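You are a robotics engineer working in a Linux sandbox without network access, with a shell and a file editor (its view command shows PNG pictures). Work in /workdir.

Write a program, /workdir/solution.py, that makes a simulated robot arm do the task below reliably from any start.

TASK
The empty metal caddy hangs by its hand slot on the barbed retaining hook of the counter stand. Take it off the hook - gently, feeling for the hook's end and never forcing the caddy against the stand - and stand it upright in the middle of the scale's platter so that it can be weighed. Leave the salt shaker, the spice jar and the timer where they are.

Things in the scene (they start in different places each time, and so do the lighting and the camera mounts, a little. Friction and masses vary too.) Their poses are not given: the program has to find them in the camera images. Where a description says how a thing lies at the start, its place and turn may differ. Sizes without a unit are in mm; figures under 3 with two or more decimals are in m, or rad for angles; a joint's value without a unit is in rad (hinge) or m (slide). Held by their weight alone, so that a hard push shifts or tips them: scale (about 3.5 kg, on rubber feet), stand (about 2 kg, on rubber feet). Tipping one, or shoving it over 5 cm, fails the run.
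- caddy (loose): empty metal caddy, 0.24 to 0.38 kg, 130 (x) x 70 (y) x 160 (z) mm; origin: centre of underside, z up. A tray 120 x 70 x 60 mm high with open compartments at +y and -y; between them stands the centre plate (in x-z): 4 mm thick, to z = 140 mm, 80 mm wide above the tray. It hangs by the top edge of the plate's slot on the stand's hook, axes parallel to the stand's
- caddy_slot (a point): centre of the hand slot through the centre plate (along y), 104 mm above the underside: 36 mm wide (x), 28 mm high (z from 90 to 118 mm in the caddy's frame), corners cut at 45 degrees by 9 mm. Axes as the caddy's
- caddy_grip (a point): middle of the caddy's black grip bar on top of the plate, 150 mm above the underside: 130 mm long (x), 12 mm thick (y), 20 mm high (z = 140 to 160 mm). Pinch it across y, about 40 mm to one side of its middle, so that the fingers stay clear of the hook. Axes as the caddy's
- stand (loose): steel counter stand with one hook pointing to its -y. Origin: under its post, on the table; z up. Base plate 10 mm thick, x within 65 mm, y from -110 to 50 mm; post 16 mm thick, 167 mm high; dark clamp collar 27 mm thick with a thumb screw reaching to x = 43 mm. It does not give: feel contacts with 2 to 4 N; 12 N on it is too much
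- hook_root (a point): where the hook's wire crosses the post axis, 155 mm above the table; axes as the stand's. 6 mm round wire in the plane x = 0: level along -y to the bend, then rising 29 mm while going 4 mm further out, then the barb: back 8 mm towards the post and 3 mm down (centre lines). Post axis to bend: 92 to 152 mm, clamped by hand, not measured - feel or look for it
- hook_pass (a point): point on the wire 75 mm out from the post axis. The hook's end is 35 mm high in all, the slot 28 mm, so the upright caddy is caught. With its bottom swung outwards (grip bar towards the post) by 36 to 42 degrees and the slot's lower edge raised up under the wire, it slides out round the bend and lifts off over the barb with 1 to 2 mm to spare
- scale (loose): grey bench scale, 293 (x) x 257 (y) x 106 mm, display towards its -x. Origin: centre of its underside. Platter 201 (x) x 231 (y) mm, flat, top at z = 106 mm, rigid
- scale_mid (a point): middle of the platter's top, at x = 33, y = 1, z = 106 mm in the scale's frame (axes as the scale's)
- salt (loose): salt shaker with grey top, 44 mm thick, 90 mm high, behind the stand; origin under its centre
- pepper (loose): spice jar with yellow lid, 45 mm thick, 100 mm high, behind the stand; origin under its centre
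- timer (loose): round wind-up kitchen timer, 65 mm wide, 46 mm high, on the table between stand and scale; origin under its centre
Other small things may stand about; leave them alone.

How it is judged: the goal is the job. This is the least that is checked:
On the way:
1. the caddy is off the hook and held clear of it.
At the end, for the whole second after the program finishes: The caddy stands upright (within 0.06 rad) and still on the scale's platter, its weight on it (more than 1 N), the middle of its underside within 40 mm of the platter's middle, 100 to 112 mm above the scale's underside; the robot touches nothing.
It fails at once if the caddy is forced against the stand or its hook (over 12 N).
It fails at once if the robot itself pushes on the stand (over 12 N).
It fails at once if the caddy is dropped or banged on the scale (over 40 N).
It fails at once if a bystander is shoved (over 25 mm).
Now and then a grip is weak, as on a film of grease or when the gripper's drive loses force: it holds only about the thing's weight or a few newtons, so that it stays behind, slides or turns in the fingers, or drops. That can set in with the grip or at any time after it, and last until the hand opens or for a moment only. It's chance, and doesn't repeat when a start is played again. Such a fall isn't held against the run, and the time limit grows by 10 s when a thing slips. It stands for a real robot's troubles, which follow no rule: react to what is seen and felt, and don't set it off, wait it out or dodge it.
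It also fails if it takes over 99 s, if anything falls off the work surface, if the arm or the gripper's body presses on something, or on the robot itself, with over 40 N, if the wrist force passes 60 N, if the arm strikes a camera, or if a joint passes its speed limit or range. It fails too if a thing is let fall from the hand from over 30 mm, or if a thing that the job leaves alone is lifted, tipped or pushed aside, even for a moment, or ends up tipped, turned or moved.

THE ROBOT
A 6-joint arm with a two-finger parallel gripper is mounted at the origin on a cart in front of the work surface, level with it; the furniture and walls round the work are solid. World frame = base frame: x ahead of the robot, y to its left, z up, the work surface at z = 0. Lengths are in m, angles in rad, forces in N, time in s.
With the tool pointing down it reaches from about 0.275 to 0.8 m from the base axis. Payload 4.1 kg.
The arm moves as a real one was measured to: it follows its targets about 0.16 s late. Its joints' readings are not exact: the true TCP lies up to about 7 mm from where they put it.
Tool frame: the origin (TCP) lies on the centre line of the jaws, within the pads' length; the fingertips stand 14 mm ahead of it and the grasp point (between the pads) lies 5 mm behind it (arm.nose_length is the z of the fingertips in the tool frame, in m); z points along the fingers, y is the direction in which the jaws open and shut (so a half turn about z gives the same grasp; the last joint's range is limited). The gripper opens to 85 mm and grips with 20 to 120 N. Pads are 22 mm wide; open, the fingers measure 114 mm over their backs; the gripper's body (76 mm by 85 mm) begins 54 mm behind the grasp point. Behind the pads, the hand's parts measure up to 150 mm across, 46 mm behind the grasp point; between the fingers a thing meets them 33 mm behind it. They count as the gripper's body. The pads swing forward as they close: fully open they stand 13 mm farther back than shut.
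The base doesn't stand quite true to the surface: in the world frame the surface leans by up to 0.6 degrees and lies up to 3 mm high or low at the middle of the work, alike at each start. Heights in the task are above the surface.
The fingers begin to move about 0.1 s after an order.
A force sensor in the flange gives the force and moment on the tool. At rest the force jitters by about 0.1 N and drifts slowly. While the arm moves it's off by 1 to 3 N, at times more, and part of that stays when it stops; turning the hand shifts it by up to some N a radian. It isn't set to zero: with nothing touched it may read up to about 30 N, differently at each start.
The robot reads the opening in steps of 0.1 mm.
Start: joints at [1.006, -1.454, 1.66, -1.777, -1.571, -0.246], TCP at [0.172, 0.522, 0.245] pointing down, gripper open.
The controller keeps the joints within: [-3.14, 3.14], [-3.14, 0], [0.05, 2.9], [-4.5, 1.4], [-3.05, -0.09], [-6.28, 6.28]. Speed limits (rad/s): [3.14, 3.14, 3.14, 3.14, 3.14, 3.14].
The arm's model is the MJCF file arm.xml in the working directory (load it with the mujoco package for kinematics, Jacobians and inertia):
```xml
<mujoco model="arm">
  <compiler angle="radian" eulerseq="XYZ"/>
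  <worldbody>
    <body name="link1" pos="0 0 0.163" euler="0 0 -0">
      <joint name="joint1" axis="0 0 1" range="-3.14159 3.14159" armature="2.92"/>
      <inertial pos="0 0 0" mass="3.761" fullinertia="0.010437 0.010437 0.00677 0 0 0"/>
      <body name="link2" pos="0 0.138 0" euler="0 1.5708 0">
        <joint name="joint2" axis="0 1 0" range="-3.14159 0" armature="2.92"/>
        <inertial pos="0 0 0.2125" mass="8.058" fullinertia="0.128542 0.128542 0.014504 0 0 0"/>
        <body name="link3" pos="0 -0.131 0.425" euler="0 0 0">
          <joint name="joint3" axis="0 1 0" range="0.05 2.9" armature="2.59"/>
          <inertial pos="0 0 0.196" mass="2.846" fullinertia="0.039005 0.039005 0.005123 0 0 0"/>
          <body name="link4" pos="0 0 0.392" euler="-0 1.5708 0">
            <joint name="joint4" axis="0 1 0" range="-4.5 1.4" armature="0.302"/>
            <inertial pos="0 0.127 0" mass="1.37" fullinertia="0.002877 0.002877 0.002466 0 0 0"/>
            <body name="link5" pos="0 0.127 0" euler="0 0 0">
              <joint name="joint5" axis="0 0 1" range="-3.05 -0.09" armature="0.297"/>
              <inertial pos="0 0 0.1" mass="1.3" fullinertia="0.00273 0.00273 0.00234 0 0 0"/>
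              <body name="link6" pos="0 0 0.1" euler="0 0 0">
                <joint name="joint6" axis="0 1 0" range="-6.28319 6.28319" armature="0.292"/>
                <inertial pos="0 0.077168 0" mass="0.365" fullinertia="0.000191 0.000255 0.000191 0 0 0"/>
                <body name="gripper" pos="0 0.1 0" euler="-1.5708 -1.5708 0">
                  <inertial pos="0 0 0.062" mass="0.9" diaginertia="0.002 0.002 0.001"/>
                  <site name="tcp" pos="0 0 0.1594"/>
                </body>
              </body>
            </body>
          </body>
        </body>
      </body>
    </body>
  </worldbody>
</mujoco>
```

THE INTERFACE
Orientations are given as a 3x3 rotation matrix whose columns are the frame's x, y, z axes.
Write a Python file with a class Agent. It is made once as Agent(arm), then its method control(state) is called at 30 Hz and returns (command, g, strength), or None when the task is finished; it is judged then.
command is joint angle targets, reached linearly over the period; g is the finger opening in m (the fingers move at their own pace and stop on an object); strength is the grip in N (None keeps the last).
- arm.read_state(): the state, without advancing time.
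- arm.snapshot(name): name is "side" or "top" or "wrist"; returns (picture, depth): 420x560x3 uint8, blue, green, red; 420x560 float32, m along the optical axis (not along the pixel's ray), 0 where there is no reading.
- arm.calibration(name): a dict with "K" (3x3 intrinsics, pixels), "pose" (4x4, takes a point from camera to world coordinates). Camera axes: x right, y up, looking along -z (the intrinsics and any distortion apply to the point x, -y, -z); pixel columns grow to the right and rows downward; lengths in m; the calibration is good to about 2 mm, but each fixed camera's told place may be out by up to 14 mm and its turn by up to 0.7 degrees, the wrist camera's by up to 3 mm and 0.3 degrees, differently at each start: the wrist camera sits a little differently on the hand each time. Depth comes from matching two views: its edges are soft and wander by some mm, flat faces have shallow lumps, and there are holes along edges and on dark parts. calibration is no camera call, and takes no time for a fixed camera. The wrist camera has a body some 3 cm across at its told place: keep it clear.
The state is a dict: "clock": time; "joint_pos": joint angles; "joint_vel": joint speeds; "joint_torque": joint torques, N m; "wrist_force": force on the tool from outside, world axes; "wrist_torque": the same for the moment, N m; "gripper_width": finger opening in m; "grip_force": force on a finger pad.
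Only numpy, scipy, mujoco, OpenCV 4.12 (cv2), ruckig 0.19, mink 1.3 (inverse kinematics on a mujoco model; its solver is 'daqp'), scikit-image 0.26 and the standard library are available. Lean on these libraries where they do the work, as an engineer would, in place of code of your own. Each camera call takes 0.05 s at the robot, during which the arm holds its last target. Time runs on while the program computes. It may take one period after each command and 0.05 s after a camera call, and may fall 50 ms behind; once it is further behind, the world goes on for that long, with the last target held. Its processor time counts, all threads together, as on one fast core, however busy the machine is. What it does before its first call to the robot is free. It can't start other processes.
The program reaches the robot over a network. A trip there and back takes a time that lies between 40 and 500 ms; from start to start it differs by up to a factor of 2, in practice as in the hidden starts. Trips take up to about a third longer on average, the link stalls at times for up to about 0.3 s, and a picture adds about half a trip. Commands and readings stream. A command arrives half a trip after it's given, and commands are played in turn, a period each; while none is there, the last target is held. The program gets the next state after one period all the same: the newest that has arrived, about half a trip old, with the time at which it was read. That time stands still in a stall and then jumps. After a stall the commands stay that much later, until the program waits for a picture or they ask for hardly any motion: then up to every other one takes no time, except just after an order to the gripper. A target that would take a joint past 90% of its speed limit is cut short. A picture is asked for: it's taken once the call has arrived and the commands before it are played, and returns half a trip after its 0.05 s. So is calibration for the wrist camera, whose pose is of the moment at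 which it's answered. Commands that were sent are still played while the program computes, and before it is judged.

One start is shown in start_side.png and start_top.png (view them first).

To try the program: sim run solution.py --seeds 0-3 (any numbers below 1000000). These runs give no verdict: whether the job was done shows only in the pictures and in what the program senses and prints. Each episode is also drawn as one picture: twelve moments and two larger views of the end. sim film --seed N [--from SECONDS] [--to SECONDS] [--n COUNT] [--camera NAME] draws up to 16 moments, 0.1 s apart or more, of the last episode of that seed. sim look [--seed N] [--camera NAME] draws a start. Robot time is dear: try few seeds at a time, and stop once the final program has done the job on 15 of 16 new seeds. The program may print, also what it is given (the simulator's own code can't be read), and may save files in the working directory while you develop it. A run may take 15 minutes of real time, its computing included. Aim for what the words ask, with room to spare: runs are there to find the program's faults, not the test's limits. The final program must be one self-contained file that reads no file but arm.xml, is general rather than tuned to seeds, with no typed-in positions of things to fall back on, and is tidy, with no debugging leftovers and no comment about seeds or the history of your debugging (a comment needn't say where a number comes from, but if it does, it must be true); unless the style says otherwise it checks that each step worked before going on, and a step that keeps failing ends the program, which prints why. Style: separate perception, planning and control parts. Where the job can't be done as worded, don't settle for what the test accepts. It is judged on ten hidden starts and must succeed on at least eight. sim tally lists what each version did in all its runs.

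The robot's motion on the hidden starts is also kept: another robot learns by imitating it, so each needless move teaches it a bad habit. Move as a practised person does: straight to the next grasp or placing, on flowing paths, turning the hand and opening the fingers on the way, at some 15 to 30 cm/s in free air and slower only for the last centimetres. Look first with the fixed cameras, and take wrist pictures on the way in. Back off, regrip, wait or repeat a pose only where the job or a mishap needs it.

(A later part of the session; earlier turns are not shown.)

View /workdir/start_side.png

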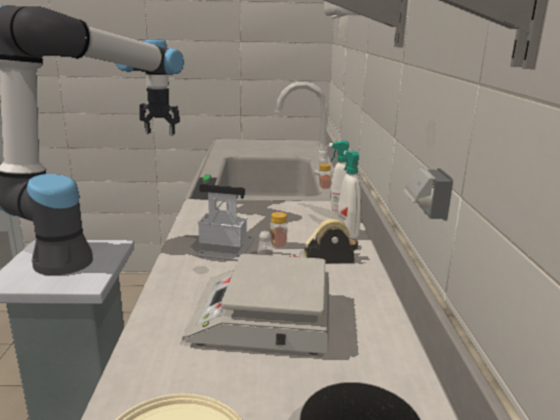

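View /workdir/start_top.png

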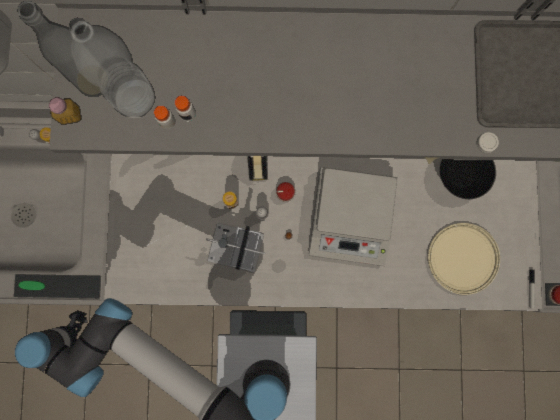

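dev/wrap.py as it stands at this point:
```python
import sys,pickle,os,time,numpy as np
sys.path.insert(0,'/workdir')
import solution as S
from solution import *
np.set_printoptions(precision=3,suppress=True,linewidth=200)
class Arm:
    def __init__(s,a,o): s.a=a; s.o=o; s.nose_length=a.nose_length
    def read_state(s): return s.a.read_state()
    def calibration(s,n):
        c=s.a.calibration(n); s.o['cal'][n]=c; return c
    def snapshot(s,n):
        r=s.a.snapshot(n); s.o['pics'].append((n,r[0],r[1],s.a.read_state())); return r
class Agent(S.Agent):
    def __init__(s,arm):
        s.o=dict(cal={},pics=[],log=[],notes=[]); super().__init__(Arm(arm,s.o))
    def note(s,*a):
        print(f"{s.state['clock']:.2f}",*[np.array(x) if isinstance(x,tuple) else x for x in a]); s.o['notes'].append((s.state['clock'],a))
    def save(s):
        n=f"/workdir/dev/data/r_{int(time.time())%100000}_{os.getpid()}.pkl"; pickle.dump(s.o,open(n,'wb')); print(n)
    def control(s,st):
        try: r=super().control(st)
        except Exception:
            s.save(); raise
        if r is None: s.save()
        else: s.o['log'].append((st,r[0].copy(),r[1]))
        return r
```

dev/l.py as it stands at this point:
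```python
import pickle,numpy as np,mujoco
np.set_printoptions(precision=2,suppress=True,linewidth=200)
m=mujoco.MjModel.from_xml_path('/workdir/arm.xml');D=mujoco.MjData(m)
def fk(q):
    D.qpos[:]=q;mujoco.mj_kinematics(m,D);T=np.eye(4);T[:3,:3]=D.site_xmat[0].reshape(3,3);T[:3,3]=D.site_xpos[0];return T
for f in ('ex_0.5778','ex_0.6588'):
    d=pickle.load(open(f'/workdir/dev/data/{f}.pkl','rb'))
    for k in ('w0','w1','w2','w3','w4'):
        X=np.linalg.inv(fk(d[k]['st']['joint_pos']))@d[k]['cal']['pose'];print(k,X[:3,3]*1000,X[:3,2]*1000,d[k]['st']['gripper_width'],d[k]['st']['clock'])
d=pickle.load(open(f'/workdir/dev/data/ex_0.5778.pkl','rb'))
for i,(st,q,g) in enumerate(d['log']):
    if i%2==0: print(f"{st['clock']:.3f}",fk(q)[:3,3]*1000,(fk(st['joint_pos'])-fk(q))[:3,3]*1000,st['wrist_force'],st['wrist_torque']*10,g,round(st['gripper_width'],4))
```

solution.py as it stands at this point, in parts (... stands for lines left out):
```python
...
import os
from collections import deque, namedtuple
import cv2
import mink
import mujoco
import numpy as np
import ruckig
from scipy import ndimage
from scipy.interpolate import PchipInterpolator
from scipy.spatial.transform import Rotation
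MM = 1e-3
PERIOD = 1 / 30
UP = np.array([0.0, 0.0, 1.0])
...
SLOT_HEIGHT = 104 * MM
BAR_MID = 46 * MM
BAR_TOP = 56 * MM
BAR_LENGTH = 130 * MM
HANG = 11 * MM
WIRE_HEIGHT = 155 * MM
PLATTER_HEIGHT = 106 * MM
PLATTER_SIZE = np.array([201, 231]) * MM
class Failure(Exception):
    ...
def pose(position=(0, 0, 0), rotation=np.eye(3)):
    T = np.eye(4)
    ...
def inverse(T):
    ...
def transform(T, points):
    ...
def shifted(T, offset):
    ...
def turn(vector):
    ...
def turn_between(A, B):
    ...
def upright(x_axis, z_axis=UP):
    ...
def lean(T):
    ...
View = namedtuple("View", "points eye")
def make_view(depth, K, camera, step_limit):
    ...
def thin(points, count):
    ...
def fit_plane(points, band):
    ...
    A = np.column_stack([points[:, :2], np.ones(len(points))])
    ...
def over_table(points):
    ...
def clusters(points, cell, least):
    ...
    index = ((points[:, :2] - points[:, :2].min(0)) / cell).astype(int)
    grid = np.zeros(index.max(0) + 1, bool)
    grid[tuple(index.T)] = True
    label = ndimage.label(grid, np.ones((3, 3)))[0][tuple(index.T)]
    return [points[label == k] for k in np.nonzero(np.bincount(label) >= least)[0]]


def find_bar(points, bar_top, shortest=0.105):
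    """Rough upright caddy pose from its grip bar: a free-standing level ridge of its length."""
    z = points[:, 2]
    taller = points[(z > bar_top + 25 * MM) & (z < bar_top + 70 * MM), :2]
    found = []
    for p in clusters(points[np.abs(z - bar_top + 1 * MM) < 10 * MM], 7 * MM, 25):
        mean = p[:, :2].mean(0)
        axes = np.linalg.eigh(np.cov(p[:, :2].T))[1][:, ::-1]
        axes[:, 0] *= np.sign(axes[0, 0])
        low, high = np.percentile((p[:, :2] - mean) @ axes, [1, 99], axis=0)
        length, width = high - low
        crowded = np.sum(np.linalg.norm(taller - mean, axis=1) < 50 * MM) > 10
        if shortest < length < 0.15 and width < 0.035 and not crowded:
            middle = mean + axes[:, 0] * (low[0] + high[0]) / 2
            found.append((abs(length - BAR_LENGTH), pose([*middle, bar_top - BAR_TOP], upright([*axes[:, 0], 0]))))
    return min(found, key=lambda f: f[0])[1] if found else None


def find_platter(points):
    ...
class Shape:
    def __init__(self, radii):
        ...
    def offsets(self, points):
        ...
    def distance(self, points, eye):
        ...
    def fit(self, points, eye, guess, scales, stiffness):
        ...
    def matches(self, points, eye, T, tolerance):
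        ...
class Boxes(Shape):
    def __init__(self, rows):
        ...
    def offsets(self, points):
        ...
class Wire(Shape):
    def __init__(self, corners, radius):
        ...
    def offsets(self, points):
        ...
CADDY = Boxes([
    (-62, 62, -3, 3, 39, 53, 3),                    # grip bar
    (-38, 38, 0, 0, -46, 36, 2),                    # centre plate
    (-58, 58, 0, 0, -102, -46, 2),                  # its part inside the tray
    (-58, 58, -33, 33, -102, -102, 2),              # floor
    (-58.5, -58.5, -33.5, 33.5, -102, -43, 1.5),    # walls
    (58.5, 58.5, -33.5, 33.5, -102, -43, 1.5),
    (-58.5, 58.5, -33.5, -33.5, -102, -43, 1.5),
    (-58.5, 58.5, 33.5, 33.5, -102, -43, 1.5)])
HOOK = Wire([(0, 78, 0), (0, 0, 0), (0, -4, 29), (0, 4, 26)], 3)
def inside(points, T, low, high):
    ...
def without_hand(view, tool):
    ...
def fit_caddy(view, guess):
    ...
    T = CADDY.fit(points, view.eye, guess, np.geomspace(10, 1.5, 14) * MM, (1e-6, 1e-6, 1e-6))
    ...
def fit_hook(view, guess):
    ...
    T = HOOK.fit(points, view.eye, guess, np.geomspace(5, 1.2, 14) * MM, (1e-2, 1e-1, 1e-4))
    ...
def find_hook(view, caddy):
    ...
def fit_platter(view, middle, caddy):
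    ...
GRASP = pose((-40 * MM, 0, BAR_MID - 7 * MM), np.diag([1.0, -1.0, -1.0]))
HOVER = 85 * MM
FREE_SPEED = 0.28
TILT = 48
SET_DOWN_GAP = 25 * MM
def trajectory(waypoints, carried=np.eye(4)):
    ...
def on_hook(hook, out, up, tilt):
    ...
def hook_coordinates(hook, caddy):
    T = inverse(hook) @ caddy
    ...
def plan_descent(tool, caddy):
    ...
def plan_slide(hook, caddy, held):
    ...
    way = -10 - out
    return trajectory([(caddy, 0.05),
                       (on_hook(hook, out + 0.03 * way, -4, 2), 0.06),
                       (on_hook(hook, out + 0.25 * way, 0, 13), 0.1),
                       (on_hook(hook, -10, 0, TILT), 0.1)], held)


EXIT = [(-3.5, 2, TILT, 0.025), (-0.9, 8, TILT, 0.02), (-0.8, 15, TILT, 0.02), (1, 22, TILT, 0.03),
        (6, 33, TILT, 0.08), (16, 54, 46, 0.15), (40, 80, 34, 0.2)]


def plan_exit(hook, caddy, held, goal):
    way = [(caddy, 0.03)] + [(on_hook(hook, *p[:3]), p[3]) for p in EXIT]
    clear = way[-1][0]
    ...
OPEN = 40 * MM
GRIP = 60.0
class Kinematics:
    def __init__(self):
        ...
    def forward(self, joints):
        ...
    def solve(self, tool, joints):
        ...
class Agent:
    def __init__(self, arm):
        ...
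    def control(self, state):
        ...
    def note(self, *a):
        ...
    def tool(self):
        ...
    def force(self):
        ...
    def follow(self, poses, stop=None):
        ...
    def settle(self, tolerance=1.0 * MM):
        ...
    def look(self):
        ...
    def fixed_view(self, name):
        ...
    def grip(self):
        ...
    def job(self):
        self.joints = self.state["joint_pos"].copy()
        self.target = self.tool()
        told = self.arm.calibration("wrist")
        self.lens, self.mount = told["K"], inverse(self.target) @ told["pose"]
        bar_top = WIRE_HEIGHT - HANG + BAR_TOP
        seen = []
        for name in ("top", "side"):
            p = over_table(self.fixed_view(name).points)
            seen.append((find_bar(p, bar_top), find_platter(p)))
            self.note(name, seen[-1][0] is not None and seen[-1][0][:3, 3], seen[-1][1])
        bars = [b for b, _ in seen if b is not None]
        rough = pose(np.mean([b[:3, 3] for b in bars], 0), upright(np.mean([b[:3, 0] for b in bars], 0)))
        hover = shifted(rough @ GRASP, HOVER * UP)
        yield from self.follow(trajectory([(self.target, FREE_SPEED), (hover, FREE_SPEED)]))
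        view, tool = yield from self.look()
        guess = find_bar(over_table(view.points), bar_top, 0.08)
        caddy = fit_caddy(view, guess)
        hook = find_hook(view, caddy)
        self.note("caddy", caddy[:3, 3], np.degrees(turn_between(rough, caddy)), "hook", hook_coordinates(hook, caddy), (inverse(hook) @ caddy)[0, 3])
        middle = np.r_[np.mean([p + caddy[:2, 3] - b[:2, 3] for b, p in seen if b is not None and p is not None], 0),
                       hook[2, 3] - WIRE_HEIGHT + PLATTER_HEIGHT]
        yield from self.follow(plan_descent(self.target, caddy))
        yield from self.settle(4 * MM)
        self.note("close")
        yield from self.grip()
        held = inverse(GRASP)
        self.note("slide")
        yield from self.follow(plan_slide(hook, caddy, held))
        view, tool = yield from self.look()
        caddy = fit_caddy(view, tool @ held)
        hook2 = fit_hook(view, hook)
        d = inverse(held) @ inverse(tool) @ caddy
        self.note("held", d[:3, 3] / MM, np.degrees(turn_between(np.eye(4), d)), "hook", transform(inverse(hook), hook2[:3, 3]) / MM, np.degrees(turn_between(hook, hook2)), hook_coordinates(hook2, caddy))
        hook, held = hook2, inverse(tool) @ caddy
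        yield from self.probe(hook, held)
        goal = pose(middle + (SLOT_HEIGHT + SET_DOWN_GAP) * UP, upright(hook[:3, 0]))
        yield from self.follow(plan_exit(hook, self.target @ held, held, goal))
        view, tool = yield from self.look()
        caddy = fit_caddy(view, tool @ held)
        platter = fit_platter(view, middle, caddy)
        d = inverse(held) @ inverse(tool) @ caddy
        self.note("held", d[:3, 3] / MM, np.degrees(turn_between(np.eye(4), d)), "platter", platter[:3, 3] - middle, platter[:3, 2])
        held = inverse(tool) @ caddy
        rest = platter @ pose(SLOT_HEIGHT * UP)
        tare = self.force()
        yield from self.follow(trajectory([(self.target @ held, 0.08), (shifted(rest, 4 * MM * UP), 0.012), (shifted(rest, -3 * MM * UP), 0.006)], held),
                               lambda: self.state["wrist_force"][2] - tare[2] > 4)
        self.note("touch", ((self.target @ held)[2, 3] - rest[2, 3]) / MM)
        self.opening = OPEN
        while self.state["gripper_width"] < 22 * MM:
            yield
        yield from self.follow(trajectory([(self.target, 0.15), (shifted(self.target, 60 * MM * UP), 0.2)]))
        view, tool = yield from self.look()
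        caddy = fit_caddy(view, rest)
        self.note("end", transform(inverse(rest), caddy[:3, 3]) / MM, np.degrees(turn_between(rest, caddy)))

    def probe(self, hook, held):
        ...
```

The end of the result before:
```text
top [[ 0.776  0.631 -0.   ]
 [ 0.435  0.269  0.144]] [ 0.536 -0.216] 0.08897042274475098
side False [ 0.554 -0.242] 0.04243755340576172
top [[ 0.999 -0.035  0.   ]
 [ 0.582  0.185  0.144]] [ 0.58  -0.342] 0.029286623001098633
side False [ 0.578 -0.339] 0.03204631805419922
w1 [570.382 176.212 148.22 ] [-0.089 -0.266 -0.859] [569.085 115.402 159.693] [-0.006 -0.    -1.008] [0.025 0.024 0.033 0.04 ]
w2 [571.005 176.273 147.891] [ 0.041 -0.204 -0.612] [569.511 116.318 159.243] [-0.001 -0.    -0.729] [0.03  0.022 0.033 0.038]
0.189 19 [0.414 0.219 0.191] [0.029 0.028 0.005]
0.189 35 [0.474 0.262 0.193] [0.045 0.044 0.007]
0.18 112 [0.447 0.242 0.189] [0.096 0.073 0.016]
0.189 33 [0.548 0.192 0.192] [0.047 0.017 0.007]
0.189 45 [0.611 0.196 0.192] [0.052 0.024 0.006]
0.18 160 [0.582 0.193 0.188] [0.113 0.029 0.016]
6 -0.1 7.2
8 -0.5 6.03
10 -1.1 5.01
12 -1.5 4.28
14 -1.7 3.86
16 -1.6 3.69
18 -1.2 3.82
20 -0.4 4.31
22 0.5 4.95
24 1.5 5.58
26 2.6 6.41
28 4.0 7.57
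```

```bash
cd /workdir; python - <<'E'
s=open('solution.py').read()
s=s.replace("def find_bar(points, bar_top, shortest=0.105):","def find_bar(points, bar_top, band, shortest):")
s=s.replace("points[np.abs(z - bar_top + 1 * MM) < 10 * MM], 7 * MM, 25)","points[(z > bar_top - band) & (z < bar_top + 12 * MM)], 8 * MM, 25)")
s=s.replace("find_bar(p, bar_top)","find_bar(p, bar_top, 20 * MM, 0.1)").replace("bar_top, 0.08)","bar_top, 9 * MM, 0.08)")
s=s.replace("(-0.9, 8, TILT, 0.02), (-0.8, 15, TILT, 0.02), (1, 22, TILT, 0.03)","(-1.6, 8, TILT, 0.02), (-1.6, 16, TILT, 0.02), (0.8, 23, TILT, 0.03)").replace("(-3.5, 2, TILT","(-4, 2, TILT")
open('solution.py','w').write(s)
E
cat > dev/probe.py <<'E'
import sys; sys.path.insert(0,'/workdir/dev')
import wrap
from wrap import *
class Agent(wrap.Agent):
    def probe(s,hook,held):
        home=s.target@held
        for a,b in (((-10,3),(-10,8)),((3,0),(9,0))):
            yield from s.follow(trajectory([(s.target@held,.02),(on_hook(hook,*a,48),.02)],held))
            for i in range(12): yield
            f0=s.force(); g=s.follow(trajectory([(s.target@held,.002),(on_hook(hook,*b,48),.002)],held),lambda:np.linalg.norm(s.force()-f0)>5)
            for i,_ in enumerate(g):
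                if i%4==0: s.note(hook_coordinates(hook,s.target@held),hook_coordinates(hook,s.tool()@held),(s.force()-f0)@hook[:3,:3])
                yield
            for i in range(12):
                if i%4==0: s.note('hold',hook_coordinates(hook,s.tool()@held),(s.force()-f0)@hook[:3,:3])
                yield
        yield from s.follow(trajectory([(s.target@held,.02),(home,.02)],held))
E
sim run dev/probe.py --seeds 2-2
```

```text
seed 2: ran (26.28 s, 0.18 s of it while the program computed)
  peaks (forces smoothed over 0.04 s; joint_speed as a share of its limit): {'wrist_N': 10.09, 'joint_speed': 0.3}
  printed:
    0.00 top [0.582 0.185 0.144] [ 0.581 -0.342]
    0.00 side [0.577 0.193 0.144] [ 0.576 -0.338]
    2.94 caddy [0.571 0.176 0.148] [-0.143 -0.294  0.794] hook [-60.265 -11.496   0.14 ] 0.0006669464174524631
    4.05 close
    4.45 slide
    6.51 held [ 0.21  -0.251 -0.539] [0.222 0.262 0.286] hook [1.023 0.751 1.146] [-0.012 -0.     0.068] [-8.999 -1.913 47.554]
    7.66 [-10.   3.  48.] [-10.065   2.551  47.98 ] [0. 0. 0.]
    7.79 [-10.      3.038  48.   ] [-10.07    2.554  47.98 ] [-0.011 -0.126  0.071]
    7.92 [-10.      3.191  48.   ] [-10.069   2.564  47.98 ] [ 0.03 -0.12 -0.16]
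    8.06 [-10.      3.441  48.   ] [-10.07    2.624  47.98 ] [ 0.132 -0.182 -0.001]
    8.19 [-10.      3.708  48.   ] [-10.07    2.782  47.98 ] [0.27  0.084 0.05 ]
    8.32 [-10.      3.974  48.   ] [-10.07    3.025  47.98 ] [ 0.093 -0.062 -0.166]
    8.46 [-10.      4.241  48.   ] [-10.069   3.287  47.98 ] [ 0.365 -0.164 -0.132]
    8.59 [-10.      4.508  48.   ] [-10.07    3.552  47.98 ] [ 0.629 -0.401 -0.358]
    8.72 [-10.      4.774  48.   ] [-10.07    3.814  47.98 ] [ 0.473 -0.619 -0.271]
    8.86 [-10.      5.041  48.   ] [-10.069   4.079  47.98 ] [ 0.683 -0.646 -0.256]
    8.99 [-10.      5.308  48.   ] [-10.069   4.352  47.98 ] [ 0.676 -0.499 -0.265]
    9.12 [-10.      5.574  48.   ] [-10.07    4.618  47.98 ] [ 0.83  -0.764 -0.307]
    9.26 [-10.      5.841  48.   ] [-10.07    4.884  47.98 ] [ 1.044 -0.769 -0.59 ]
    9.39 [-10.      6.108  48.   ] [-10.07   5.15  47.98] [ 1.039 -0.876 -0.396]
    9.53 [-10.      6.374  48.   ] [-10.07    5.416  47.98 ] [ 0.645 -0.866 -0.14 ]
    9.66 [-10.      6.641  48.   ] [-10.07    5.682  47.98 ] [ 0.546 -1.066  0.024]
    9.79 [-10.      6.908  48.   ] [-10.063   5.931  47.98 ] [ 0.598 -0.986 -0.203]
    9.93 [-10.      7.174  48.   ] [-10.047   6.138  47.98 ] [ 0.649 -1.151 -0.858]
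    10.06 [-10.      7.441  48.   ] [-10.018   6.349  47.981] [ 0.683 -1.541 -1.453]
    10.19 [-10.      7.705  48.   ] [-9.989  6.539 47.983] [ 0.856 -2.249 -2.188]
    10.32 [-10.      7.909  48.   ] [-9.943  6.745 47.986] [ 0.952 -2.953 -3.171]
    10.46 hold [-9.902  6.931 47.988] [ 1.044 -3.454 -3.603]
    10.59 hold [-9.868  7.055 47.99 ] [ 0.971 -3.991 -4.324]
    10.72 hold [-9.85   7.108 47.991] [ 1.207 -3.972 -4.319]
    12.46 [ 3. -0. 48.] [ 2.924 -0.443 47.979] [0. 0. 0.]
    12.59 [ 3.038 -0.    48.   ] [ 2.926 -0.444 47.979] [-0.119 -0.235  0.134]
    12.72 [ 3.191 -0.    48.   ] [ 2.932 -0.448 47.979] [-0.068 -0.126  0.154]
    12.86 [ 3.441 -0.    48.   ] [ 2.995 -0.45  47.979] [-0.235 -0.261  0.161]
    12.99 [ 3.708 -0.    48.   ] [ 3.152 -0.45  47.978] [-0.077 -0.071  0.27 ]
    13.12 [ 3.974 -0.    48.   ] [ 3.396 -0.445 47.978] [-0.135 -0.042  0.186]
    13.26 [ 4.241 -0.    48.   ] [ 3.657 -0.453 47.979] [-0.441 -0.176  0.098]
    13.39 [ 4.508 -0.    48.   ] [ 3.925 -0.448 47.978] [-0.329 -0.161  0.364]
    13.53 [ 4.774 -0.    48.   ] [ 4.187 -0.446 47.979] [-0.532 -0.436  0.292]
    13.66 [ 5.041 -0.    48.   ] [ 4.454 -0.447 47.979] [-0.632 -0.296  0.174]
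    13.79 [ 5.308 -0.    48.   ] [ 4.72  -0.448 47.979] [-0.313 -0.318 -0.119]
    13.93 [ 5.574 -0.    48.   ] [ 4.987 -0.449 47.978] [-0.056 -0.332 -0.179]
    14.06 [ 5.841 -0.    48.   ] [ 5.254 -0.45  47.978] [-0.137  0.01  -0.191]
    14.19 [ 6.108 -0.    48.   ] [ 5.52  -0.451 47.978] [-0.098 -0.128 -0.219]
    14.32 [ 6.374 -0.    48.   ] [ 5.789 -0.449 47.979] [-0.045  0.051 -0.346]
    14.46 [ 6.641 -0.    48.   ] [ 6.056 -0.45  47.978] [-0.038  0.127 -0.065]
    14.59 [ 6.908 -0.    48.   ] [ 6.322 -0.451 47.978] [ 0.004  0.263 -0.198]
    14.72 [ 7.174 -0.    48.   ] [ 6.589 -0.452 47.978] [ 0.122  0.363 -0.009]
    14.86 [ 7.441 -0.    48.   ] [ 6.856 -0.453 47.978] [-0.25   0.126 -0.285]
    14.99 [ 7.708 -0.    48.   ] [ 7.122 -0.454 47.978] [-0.333  0.341 -0.289]
    15.12 [ 7.974 -0.    48.   ] [ 7.391 -0.452 47.979] [-0.591  0.52  -0.153]
    15.26 [ 8.241  0.    48.   ] [ 7.655 -0.448 47.978] [-0.653  0.528 -0.143]
    15.39 [ 8.508 -0.    48.   ] [ 7.91  -0.454 47.977] [-0.547  0.702  0.161]
    15.53 [ 8.766 -0.    48.   ] [ 8.142 -0.467 47.973] [-0.396  1.159  0.284]
    15.66 [ 8.942  0.    48.   ] [ 8.357 -0.48  47.968] [-0.724  1.771  0.331]
    15.79 [ 8.998 -0.    48.   ] [ 8.544 -0.495 47.963] [-0.708  2.397  0.343]
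    15.89 hold [ 8.638 -0.494 47.959] [-0.83   2.912  0.346]
    16.02 hold [ 8.696 -0.502 47.958] [-0.89   3.214  0.472]
    16.16 hold [ 8.704 -0.499 47.957] [-0.863  3.511  0.474]
    22.20 held [-0.134 -0.499 -0.065] [-0.14   0.077 -0.301] platter [ 0.     0.    -0.001] [-0.009  0.004  1.   ]
    23.43 touch -1.4186837788273676
    24.89 end [-0.047 -0.276  0.278] [0.099 0.054 0.138]
    /workdir/dev/data/r_16147_1480.pkl
seed 2 drawn, picture: /workdir/pics/film_5_2.png
1 run
```

View /workdir/pics/film_5_2.png

```bash
cd /workdir/dev; cat > show.py <<'E'
import sys,pickle; sys.path.insert(0,'/workdir')
from solution import *
np.set_printoptions(precision=2,suppress=True,linewidth=200)
d=pickle.load(open(sys.argv[1],'rb'));K=Kinematics()
ims=[p[1] for p in d['pics'] if p[0]=='wrist' or len(sys.argv)>5]
while len(ims)%3: ims.append(ims[0]*0)
cv2.imwrite('/workdir/pics/w.png',np.vstack([np.hstack(ims[i:i+3]) for i in range(0,len(ims),3)]))
a,b,n=float(sys.argv[2]),float(sys.argv[3]),int(sys.argv[4]);f0=None
for st,q,g in d['log'][::n]:
    if a<=st['clock']<=b:
        T=K.forward(st['joint_pos'])
        if f0 is None:f0=st['wrist_force'];m0=st['wrist_torque']
        print(f"{st['clock']:.2f}",T[:3,3]*1e3,f"{np.degrees(np.arccos(-T[2,2])):.0f}",'F',st['wrist_force']-f0,'M',(st['wrist_torque']-m0),'w',g,round(st['gripper_width']*1e3,1),round(st['grip_force'],1))
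E
python show.py data/r_16147_1480.pkl 3.5 7 2;python show.py data/r_16147_1480.pkl 17.2 25 2
```

View /workdir/pics/w.png

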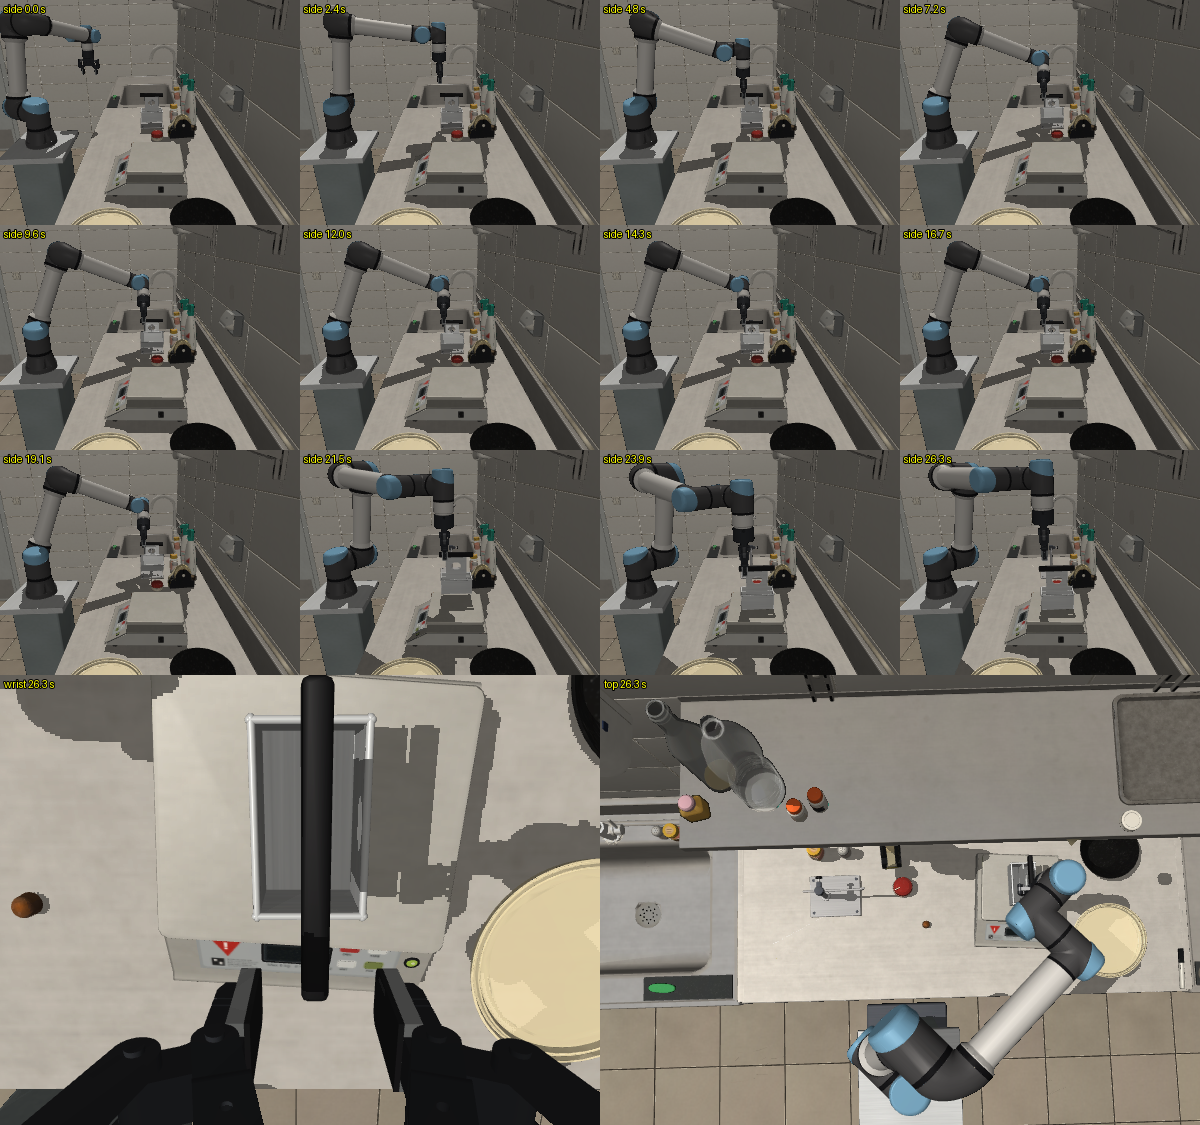

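```text
3.52 [535.22 183.7  250.91] 0 F [0. 0. 0.] M [0. 0. 0.] w 0.04 40.0 0.0
3.58 [533.59 181.06 241.56] 0 F [-0.67 -0.89  0.2 ] M [-0.06  0.02  0.01] w 0.04 40.0 0.0
3.65 [532.3  179.02 231.33] 0 F [-1.32 -1.43 -1.43] M [-0.05  0.02 -0.  ] w 0.04 40.0 0.0
3.72 [531.51 177.83 221.36] 0 F [-1.81 -1.49 -1.24] M [-0.02  0.02 -0.02] w 0.04 40.0 0.0
3.78 [531.15 177.26 212.12] 0 F [-1.9   0.41 -0.71] M [-0.04  0.01 -0.01] w 0.04 40.0 0.0
3.85 [530.95 176.99 203.89] 0 F [-1.3  -0.21 -0.05] M [-0.03  0.02 -0.  ] w 0.04 40.0 0.0
3.92 [530.84 176.87 197.33] 0 F [-1.3  -0.13 -1.01] M [-0.02  0.01 -0.01] w 0.04 40.0 0.0
3.98 [530.79 176.81 192.67] 0 F [-0.54 -0.03 -1.78] M [-0.01  0.01 -0.01] w 0.04 40.0 0.0
4.05 [530.79 176.78 189.7 ] 0 F [ 0.13 -1.42 -1.69] M [-0.02  0.01 -0.01] w 0.0 40.0 0.0
4.12 [530.82 176.78 188.06] 0 F [-0.81 -1.02 -0.75] M [-0.01  0.01  0.  ] w 0.0 40.0 0.0
4.18 [530.83 176.78 187.25] 0 F [-1.32 -0.81 -0.38] M [-0.    0.   -0.02] w 0.0 40.0 0.0
4.25 [530.85 176.78 186.91] 0 F [-1.05 -0.66 -0.82] M [-0.04  0.01 -0.01] w 0.0 37.5 0.0
4.32 [530.86 176.78 186.76] 0 F [-0.96 -0.38 -0.41] M [-0.02  0.    0.01] w 0.0 28.0 0.0
4.38 [530.87 176.78 186.7 ] 0 F [-0.4  -0.69 -0.24] M [-0.03  0.01 -0.  ] w 0.0 18.0 0.0
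4.45 [530.89 176.88 186.72] 0 F [-0.24 -1.17  0.46] M [-0.51 -0.15 -0.04] w 0.0 11.1 60.6
4.52 [530.93 176.76 186.75] 0 F [-0.48 -0.51  0.45] M [-0.06 -0.05 -0.01] w 0.0 11.1 60.7
4.58 [530.93 176.76 186.74] 0 F [-0.44 -0.27  0.81] M [-0.06 -0.07 -0.  ] w 0.0 11.1 60.7
4.65 [530.92 176.78 186.76] 0 F [-0.02 -0.5   0.19] M [-0.05 -0.07 -0.01] w 0.0 11.1 60.7
4.72 [530.85 176.81 186.87] 0 F [ 0.5  -0.14 -0.75] M [ 0.06 -0.15  0.01] w 0.0 11.1 60.6
4.78 [530.71 176.75 187.31] 0 F [ 0.07 -0.17 -3.92] M [-0.01  0.08  0.01] w 0.0 11.1 60.2
4.85 [530.46 176.68 188.39] 1 F [-0.13 -0.19 -5.19] M [-0.    0.15  0.01] w 0.0 11.1 60.1
4.92 [530.35 176.59 190.38] 1 F [-0.69 -0.94 -5.06] M [0.03 0.15 0.  ] w 0.0 11.1 60.1
4.98 [530.32 176.43 192.39] 2 F [-0.9  -0.81 -5.9 ] M [0.06 0.13 0.01] w 0.0 11.1 60.1
5.05 [530.25 176.16 193.91] 3 F [-1.59 -0.42 -5.14] M [0.13 0.13 0.  ] w 0.0 11.1 60.1
5.12 [530.19 175.75 195.05] 4 F [-1.17 -1.16 -5.45] M [ 0.19  0.13 -0.  ] w 0.0 11.1 60.0
5.18 [530.13 175.17 195.82] 6 F [-0.93 -0.79 -5.41] M [0.28 0.12 0.  ] w 0.0 11.1 60.0
5.25 [530.09 174.43 196.38] 8 F [-0.99 -0.17 -4.59] M [ 0.38  0.11 -0.  ] w 0.0 11.1 60.0
5.32 [530.04 173.61 196.57] 11 F [-0.74  0.21 -5.4 ] M [ 0.48  0.13 -0.01] w 0.0 11.1 60.0
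5.38 [529.99 172.72 196.44] 13 F [-1.71  0.27 -5.35] M [ 0.6   0.11 -0.01] w 0.0 11.1 60.0
5.45 [529.96 171.77 196.11] 15 F [-1.2  -0.25 -4.89] M [ 0.72  0.11 -0.  ] w 0.0 11.1 60.0
5.52 [529.92 170.79 195.65] 18 F [-2.1   0.1  -3.97] M [ 0.83  0.12 -0.  ] w 0.0 11.1 60.1
5.58 [529.9  169.75 195.1 ] 21 F [-2.31  1.06 -3.78] M [ 0.94  0.11 -0.  ] w 0.0 11.1 60.1
5.65 [529.88 168.68 194.47] 23 F [-1.05  0.52 -4.64] M [ 1.05  0.13 -0.  ] w 0.0 11.1 60.1
5.72 [529.86 167.55 193.77] 26 F [-0.51 -0.54 -3.62] M [1.15 0.11 0.01] w 0.0 11.1 60.1
5.78 [529.84 166.37 192.99] 28 F [-1.13  0.6  -2.94] M [1.26 0.11 0.01] w 0.0 11.1 60.1
5.85 [529.81 165.14 192.16] 31 F [-1.38 -0.43 -3.86] M [1.38 0.11 0.03] w 0.0 11.1 60.1
5.92 [529.79 163.85 191.25] 33 F [-1.8   0.22 -3.83] M [1.46 0.1  0.02] w 0.0 11.1 60.2
5.98 [529.76 162.5  190.28] 36 F [-1.03  0.31 -4.07] M [1.57 0.12 0.02] w 0.0 11.1 60.2
6.05 [529.74 161.09 189.25] 38 F [-2.21  0.89 -3.27] M [1.65 0.11 0.02] w 0.0 11.1 60.2
6.12 [529.71 159.68 188.17] 41 F [-1.35  0.55 -3.97] M [1.74 0.12 0.03] w 0.0 11.1 60.2
6.18 [529.71 158.37 187.12] 43 F [-1.19  1.35 -4.33] M [1.82 0.12 0.02] w 0.0 11.1 60.2
6.25 [529.74 157.29 186.23] 45 F [-0.45 -0.24 -4.33] M [1.89 0.14 0.03] w 0.0 11.1 60.3
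6.32 [529.79 156.5  185.61] 46 F [-0.4  -0.27 -4.43] M [1.94 0.14 0.03] w 0.0 11.1 60.3
6.59 [529.95 155.52 185.02] 48 F [-1.6   0.5  -4.09] M [1.97 0.09 0.03] w 0.0 11.1 60.3
6.66 [529.97 155.48 185.04] 48 F [-1.66  0.24 -3.99] M [1.96 0.11 0.03] w 0.0 11.1 60.3
6.72 [529.98 155.47 185.06] 48 F [-1.66  0.66 -4.28] M [1.97 0.11 0.03] w 0.0 11.1 60.3
6.79 [529.97 155.46 185.08] 48 F [-1.32  0.64 -4.39] M [1.98 0.12 0.04] w 0.0 11.1 60.3
6.86 [529.99 155.49 185.18] 48 F [-1.34  0.58 -4.02] M [1.97 0.1  0.03] w 0.0 11.1 60.3
6.92 [530.01 155.57 185.43] 48 F [-1.11  0.78 -3.92] M [1.98 0.12 0.02] w 0.0 11.1 60.3
6.99 [530.09 155.72 185.86] 48 F [-1.48  0.31 -3.72] M [1.97 0.12 0.03] w 0.0 11.1 60.3
17.26 [530.14 148.35 185.43] 48 F [0. 0. 0.] M [0. 0. 0.] w 0.0 11.1 60.4
17.32 [530.11 149.67 185.37] 48 F [-0.02  0.38  0.21] M [-0.    0.   -0.02] w 0.0 11.1 60.4
17.39 [530.08 150.98 185.29] 48 F [-0.    0.06  0.22] M [-0.01 -0.01 -0.01] w 0.0 11.1 60.4
17.46 [530.05 152.23 185.23] 48 F [ 0.25  0.05 -0.8 ] M [ 0.01 -0.   -0.02] w 0.0 11.1 60.4
17.52 [530.03 153.33 185.17] 48 F [ 0.14  0.02 -0.48] M [ 0.02  0.   -0.02] w 0.0 11.1 60.4
17.59 [530.01 154.2  185.12] 48 F [ 0.83 -0.27 -0.15] M [ 0.01 -0.   -0.02] w 0.0 11.1 60.4
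17.66 [529.99 154.8  185.09] 48 F [ 0.21 -0.34 -0.12] M [ 0.01  0.   -0.  ] w 0.0 11.1 60.4
17.73 [529.98 155.15 185.07] 48 F [ 0.04 -0.24  0.07] M [ 0.01 -0.01 -0.  ] w 0.0 11.1 60.4
17.79 [529.98 155.31 185.07] 48 F [ 0.03 -0.32  0.25] M [-0.   -0.01 -0.01] w 0.0 11.1 60.4
17.86 [529.99 155.35 185.08] 48 F [ 0.02 -0.19  0.14] M [ 0.   -0.01 -0.02] w 0.0 11.1 60.4
17.93 [530.02 155.17 185.12] 48 F [-0.09 -0.23  0.09] M [ 0.01  0.01 -0.02] w 0.0 11.1 60.4
17.99 [530.07 154.81 185.27] 48 F [-0.08 -0.08  0.36] M [ 0.01 -0.01 -0.01] w 0.0 11.1 60.4
18.06 [530.17 154.13 185.58] 48 F [0.19 0.01 0.38] M [ 0.01 -0.   -0.02] w 0.0 11.1 60.4
18.12 [530.28 153.21 186.11] 48 F [0.15 0.46 0.43] M [ 0.02 -0.   -0.01] w 0.0 11.1 60.4
18.19 [530.38 152.14 186.89] 48 F [0.93 0.25 0.78] M [-0.01  0.02 -0.  ] w 0.0 11.1 60.4
18.26 [530.44 151.12 187.91] 48 F [0.81 0.86 1.29] M [-0.01  0.01 -0.  ] w 0.0 11.1 60.4
18.32 [530.45 150.25 189.14] 48 F [0.29 0.75 0.9 ] M [-0.    0.01 -0.01] w 0.0 11.1 60.4
18.39 [530.48 149.58 190.51] 48 F [-0.02  0.62  0.25] M [-0.02  0.01 -0.02] w 0.0 11.1 60.4
18.46 [530.49 149.07 191.91] 48 F [0.06 0.55 0.66] M [-0.02  0.   -0.03] w 0.0 11.1 60.4
18.52 [530.49 148.68 193.26] 48 F [-0.06  0.89 -0.56] M [-0.01 -0.01 -0.02] w 0.0 11.1 60.4
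18.59 [530.49 148.45 194.58] 48 F [-0.15  0.6  -0.26] M [-0.02  0.01 -0.01] w 0.0 11.1 60.4
18.66 [530.49 148.37 195.91] 48 F [0.24 0.04 0.15] M [-0.    0.   -0.02] w 0.0 11.1 60.4
18.73 [530.49 148.41 197.26] 48 F [0.52 0.28 0.22] M [-0.01  0.   -0.01] w 0.0 11.1 60.4
18.79 [530.48 148.49 198.62] 48 F [0.33 0.76 0.49] M [-0.    0.02 -0.02] w 0.0 11.1 60.4
18.86 [530.49 148.51 199.97] 48 F [0.38 0.87 0.33] M [-0.    0.01 -0.03] w 0.0 11.1 60.4
18.93 [530.51 148.35 201.3 ] 48 F [ 0.2   0.76 -0.37] M [-0.    0.   -0.02] w 0.0 11.1 60.4
18.97 [530.5  148.25 202.13] 48 F [ 0.09  1.31 -0.2 ] M [-0.   -0.01 -0.03] w 0.0 11.1 60.4
18.97 [530.5  148.25 202.13] 48 F [ 0.09  1.31 -0.2 ] M [-0.   -0.01 -0.03] w 0.0 11.1 60.4
18.97 [530.5  148.25 202.13] 48 F [ 0.09  1.31 -0.2 ] M [-0.   -0.01 -0.03] w 0.0 11.1 60.4
19.19 [530.51 147.09 206.37] 48 F [-0.04  0.64 -0.04] M [-0.05 -0.   -0.02] w 0.0 11.1 60.4
19.26 [530.48 146.92 206.82] 48 F [-0.16  0.45 -0.14] M [0.03 0.   0.  ] w 0.0 11.1 60.4
19.32 [530.45 146.57 207.63] 48 F [ 0.01  0.99 -0.09] M [ 0.04  0.01 -0.02] w 0.0 11.1 60.4
19.39 [530.44 145.9  209.11] 48 F [ 0.51  0.64 -0.49] M [ 0.05  0.02 -0.02] w 0.0 11.1 60.4
19.46 [530.43 144.79 211.36] 48 F [ 0.9   0.82 -0.95] M [0.06 0.01 0.  ] w 0.0 11.1 60.4
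19.52 [530.42 143.18 214.46] 48 F [-0.12  0.25 -0.47] M [ 0.07  0.01 -0.02] w 0.0 11.1 60.4
19.59 [530.39 141.17 218.59] 48 F [-1.05  0.07 -0.64] M [ 0.08  0.01 -0.02] w 0.0 11.1 60.4
19.66 [530.38 138.72 224.13] 48 F [ 0.98  0.6  -1.03] M [ 0.1   0.02 -0.02] w 0.0 11.1 60.4
19.73 [530.41 135.35 231.03] 47 F [0.14 0.02 0.03] M [0.1  0.01 0.01] w 0.0 11.1 60.4
19.79 [530.31 130.04 238.77] 46 F [-0.34  2.09 -0.47] M [ 0.13 -0.02 -0.01] w 0.0 11.1 60.4
19.86 [530.05 122.28 247.63] 43 F [-0.9   0.85 -1.95] M [ 0.03 -0.01 -0.02] w 0.0 11.1 60.3
19.93 [529.9  112.7  257.79] 39 F [-1.31  0.34 -0.16] M [-0.28  0.   -0.04] w 0.0 11.1 60.3
19.99 [529.94 102.65 268.05] 36 F [-0.12 -1.62  0.36] M [-0.44 -0.02 -0.01] w 0.0 11.1 60.3
20.06 [529.93  92.33 277.14] 33 F [-0.37  0.12  1.12] M [-0.53 -0.01 -0.03] w 0.0 11.1 60.2
20.12 [529.94  81.29 285.  ] 30 F [0.3  0.06 0.12] M [-0.61 -0.01 -0.04] w 0.0 11.1 60.2
20.19 [529.94  69.23 291.59] 27 F [0.69 0.54 0.6 ] M [-0.72 -0.01 -0.03] w 0.0 11.1 60.2
20.26 [529.95  56.06 296.95] 24 F [0.47 0.62 0.79] M [-0.85 -0.01 -0.05] w 0.0 11.1 60.2
20.32 [529.96  41.78 301.09] 22 F [ 1.   -1.1   0.77] M [-0.93  0.   -0.02] w 0.0 11.1 60.1
20.39 [529.98  26.45 304.07] 19 F [ 0.47  0.51 -0.33] M [-1.05 -0.01 -0.03] w 0.0 11.1 60.1
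20.46 [530.01  10.13 305.94] 17 F [-0.08  1.11  1.05] M [-1.16  0.   -0.03] w 0.0 11.1 60.1
20.52 [530.06  -7.11 306.79] 15 F [-0.85 -0.12 -1.25] M [-1.25 -0.   -0.04] w 0.0 11.1 60.1
20.59 [530.11 -25.18 306.7 ] 12 F [ 0.27  0.4  -0.2 ] M [-1.38  0.01 -0.03] w 0.0 11.1 60.1
20.66 [530.18 -43.98 305.82] 10 F [0.58 0.56 0.74] M [-1.47  0.01 -0.05] w 0.0 11.1 60.1
20.73 [530.23 -63.37 304.23] 8 F [ 0.7   0.32 -0.26] M [-1.58  0.01 -0.03] w 0.0 11.1 60.0
20.79 [530.33 -83.27 302.07] 6 F [ 0.13  1.2  -0.57] M [-1.67  0.01 -0.05] w 0.0 11.1 60.0
20.86 [ 530.38 -103.48  299.65] 5 F [-0.02 -1.84 -1.  ] M [-1.76  0.02 -0.05] w 0.0 11.1 60.0
20.93 [ 530.42 -123.87  297.04] 3 F [-0.8  -0.28  0.49] M [-1.86  0.01 -0.06] w 0.0 11.1 60.0
20.99 [ 530.44 -144.26  294.45] 2 F [ 0.02 -0.73 -0.87] M [-1.91  0.01 -0.06] w 0.0 11.1 60.0
21.06 [ 530.44 -164.44  292.11] 1 F [ 0.25  0.36 -0.08] M [-1.96  0.02 -0.06] w 0.0 11.1 60.0
21.12 [ 530.42 -184.18  290.29] 1 F [-0.18 -1.01 -0.73] M [-1.99  0.02 -0.06] w 0.0 11.1 60.0
21.19 [ 530.39 -203.32  289.05] 0 F [-1.29 -0.69 -0.51] M [-2.03  0.02 -0.07] w 0.0 11.1 60.0
21.26 [ 530.36 -221.82  288.12] 0 F [-0.75  0.69 -0.85] M [-2.03  0.03 -0.06] w 0.0 11.1 60.0
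21.32 [ 530.34 -239.7   287.22] 0 F [0.14 0.2  0.3 ] M [-2.05  0.02 -0.06] w 0.0 11.1 60.0
21.39 [ 530.3  -256.99  286.25] 0 F [ 0.14 -0.92 -1.13] M [-2.02  0.02 -0.07] w 0.0 11.1 60.0
21.46 [ 530.27 -273.7   285.17] 0 F [-0.35 -1.55 -0.21] M [-2.03  0.02 -0.05] w 0.0 11.1 60.0
21.52 [ 530.23 -289.82  284.  ] 0 F [ 0.12 -0.44 -0.77] M [-2.04  0.01 -0.06] w 0.0 11.1 60.0
21.59 [ 530.19 -305.2   282.75] 0 F [-0.47 -1.93 -0.84] M [-2.08  0.02 -0.06] w 0.0 11.1 60.0
21.66 [ 530.11 -319.27  281.49] 0 F [-0.53 -1.15  0.46] M [-2.15  0.02 -0.05] w 0.0 11.1 60.0
21.73 [ 530.01 -331.12  280.33] 0 F [-0.46 -2.16  0.08] M [-2.2   0.02 -0.07] w 0.0 11.1 60.0
21.79 [ 529.9  -340.11  279.39] 0 F [ 0.06 -2.18 -1.07] M [-2.18  0.03 -0.08] w 0.0 11.1 60.0
21.86 [ 529.81 -346.07  278.85] 0 F [ 0.57 -2.78 -0.67] M [-2.14  0.03 -0.07] w 0.0 11.1 60.0
21.93 [ 529.77 -349.42  278.45] 0 F [ 0.47 -1.63 -0.4 ] M [-2.12  0.06 -0.05] w 0.0 11.1 60.0
21.99 [ 529.77 -351.    278.3 ] 0 F [ 0.64 -1.76 -0.66] M [-2.04  0.02 -0.06] w 0.0 11.1 60.0
22.23 [ 529.8  -352.11  278.27] 0 F [ 0.49 -1.02 -0.58] M [-1.99  0.04 -0.05] w 0.0 11.1 60.0
22.30 [ 529.8  -352.14  278.27] 0 F [ 0.74 -0.74 -0.43] M [-1.99  0.05 -0.04] w 0.0 11.1 60.0
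22.37 [ 529.81 -352.16  278.27] 0 F [ 0.46 -0.91 -0.49] M [-1.99  0.04 -0.03] w 0.0 11.1 60.0
22.43 [ 529.81 -352.16  278.17] 0 F [ 0.29 -1.33 -0.4 ] M [-2.    0.04 -0.06] w 0.0 11.1 60.0
22.50 [ 529.78 -352.13  277.67] 0 F [-0.09 -1.45 -0.58] M [-1.98  0.02 -0.07] w 0.0 11.1 60.0
22.57 [ 529.66 -352.02  276.37] 0 F [ 0.27 -1.66 -0.7 ] M [-1.98  0.02 -0.05] w 0.0 11.1 60.0
22.63 [ 529.52 -351.9   274.41] 0 F [-0.03 -1.15  0.02] M [-1.99  0.02 -0.06] w 0.0 11.1 60.0
22.70 [ 529.33 -351.73  271.67] 1 F [ 0.31 -0.8   0.78] M [-2.    0.04 -0.04] w 0.0 11.1 60.0
22.77 [ 529.11 -351.53  268.43] 1 F [-0.77 -1.46  0.05] M [-2.    0.05 -0.07] w 0.0 11.1 60.0
22.83 [ 528.92 -351.36  265.14] 1 F [-0.98 -0.47 -0.78] M [-1.98  0.06 -0.06] w 0.0 11.1 60.0
22.90 [ 528.79 -351.24  262.21] 1 F [-0.08 -0.91 -0.15] M [-2.    0.06 -0.06] w 0.0 11.1 60.0
22.97 [ 528.71 -351.16  259.8 ] 1 F [-0.4  -0.79 -0.59] M [-2.    0.05 -0.07] w 0.0 11.1 60.0
23.03 [ 528.69 -351.15  258.04] 1 F [-0.01 -0.89 -0.05] M [-2.01  0.06 -0.04] w 0.0 11.1 60.0
23.10 [ 528.65 -351.11  256.68] 1 F [-0.27 -0.73 -0.01] M [-2.    0.05 -0.05] w 0.0 11.1 60.0
23.17 [ 528.65 -351.1   255.68] 1 F [-0.18 -1.28  0.11] M [-2.01  0.04 -0.06] w 0.0 11.1 60.0
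23.23 [ 528.65 -351.1   254.84] 1 F [ 0.12 -0.67  0.23] M [-2.    0.05 -0.05] w 0.0 11.1 60.0
23.30 [ 528.65 -351.1   254.09] 1 F [-0.25 -0.59  0.24] M [-2.    0.05 -0.06] w 0.0 11.1 60.0
23.37 [ 528.65 -351.1   253.38] 1 F [-0.34 -0.15  0.69] M [-2.01  0.04 -0.06] w 0.0 11.1 60.0
23.43 [ 528.65 -351.11  252.73] 1 F [-1.17 -1.86  4.36] M [-2.16  0.22 -0.08] w 0.04 11.1 60.9
23.50 [ 528.73 -351.24  252.6 ] 1 F [-2.37 -0.27  9.52] M [-1.67  0.45 -0.04] w 0.04 11.1 61.4
23.57 [ 528.81 -351.3   252.52] 1 F [-2.44 -0.04 13.56] M [-1.51  0.63 -0.03] w 0.04 11.1 62.1
23.63 [ 528.85 -351.31  252.31] 1 F [-0.69 -1.1   3.88] M [-2.02 -0.08 -0.06] w 0.04 13.5 0.0
23.70 [ 528.76 -351.19  251.5 ] 1 F [-0.47 -0.99  3.91] M [-2.   -0.1  -0.07] w 0.04 23.2 0.0
23.77 [ 528.76 -351.2   251.28] 1 F [-0.73 -0.9   3.93] M [-2.   -0.11 -0.05] w 0.04 33.1 0.0
23.83 [ 528.77 -351.2   251.23] 1 F [-0.41 -1.15  3.84] M [-2.   -0.12 -0.06] w 0.04 39.8 0.0
23.90 [ 528.77 -351.2   251.26] 1 F [-0.82 -1.09  3.92] M [-1.99 -0.1  -0.08] w 0.04 40.0 0.0
23.97 [ 528.75 -351.18  251.62] 1 F [-0.72 -1.14  2.94] M [-2.   -0.11 -0.06] w 0.04 40.0 0.0
24.03 [ 528.73 -351.16  253.02] 1 F [-0.45 -0.82  2.51] M [-1.99 -0.1  -0.07] w 0.04 40.0 0.0
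24.10 [ 528.72 -351.15  256.16] 1 F [ 0.2  -1.11  2.41] M [-2.   -0.11 -0.06] w 0.04 40.0 0.0
24.17 [ 528.73 -351.16  261.46] 1 F [ 0.54 -0.2   2.1 ] M [-1.99 -0.1  -0.04] w 0.04 40.0 0.0
24.23 [ 528.78 -351.21  268.88] 1 F [ 0.57 -0.54  3.13] M [-2.01 -0.09 -0.05] w 0.04 40.0 0.0
24.30 [ 528.84 -351.27  277.79] 1 F [-0.34 -1.32  2.45] M [-1.98 -0.11 -0.06] w 0.04 40.0 0.0
24.37 [ 528.9  -351.34  287.11] 1 F [-0.29 -1.34  3.5 ] M [-1.98 -0.11 -0.05] w 0.04 40.0 0.0
24.43 [ 528.93 -351.35  294.63] 1 F [ 0.02 -0.81  3.07] M [-1.99 -0.1  -0.05] w 0.04 40.0 0.0
24.50 [ 528.89 -351.31  300.82] 1 F [ 0.12 -1.39  3.29] M [-1.99 -0.1  -0.06] w 0.04 40.0 0.0
24.57 [ 528.88 -351.3   305.67] 1 F [ 0.43 -1.55  4.03] M [-1.98 -0.1  -0.05] w 0.04 40.0 0.0
24.63 [ 528.86 -351.28  308.66] 1 F [ 0.12 -1.2   3.48] M [-1.99 -0.1  -0.04] w 0.04 40.0 0.0
24.70 [ 528.83 -351.25  310.12] 1 F [ 0.32 -1.56  2.75] M [-1.99 -0.09 -0.05] w 0.04 40.0 0.0
```

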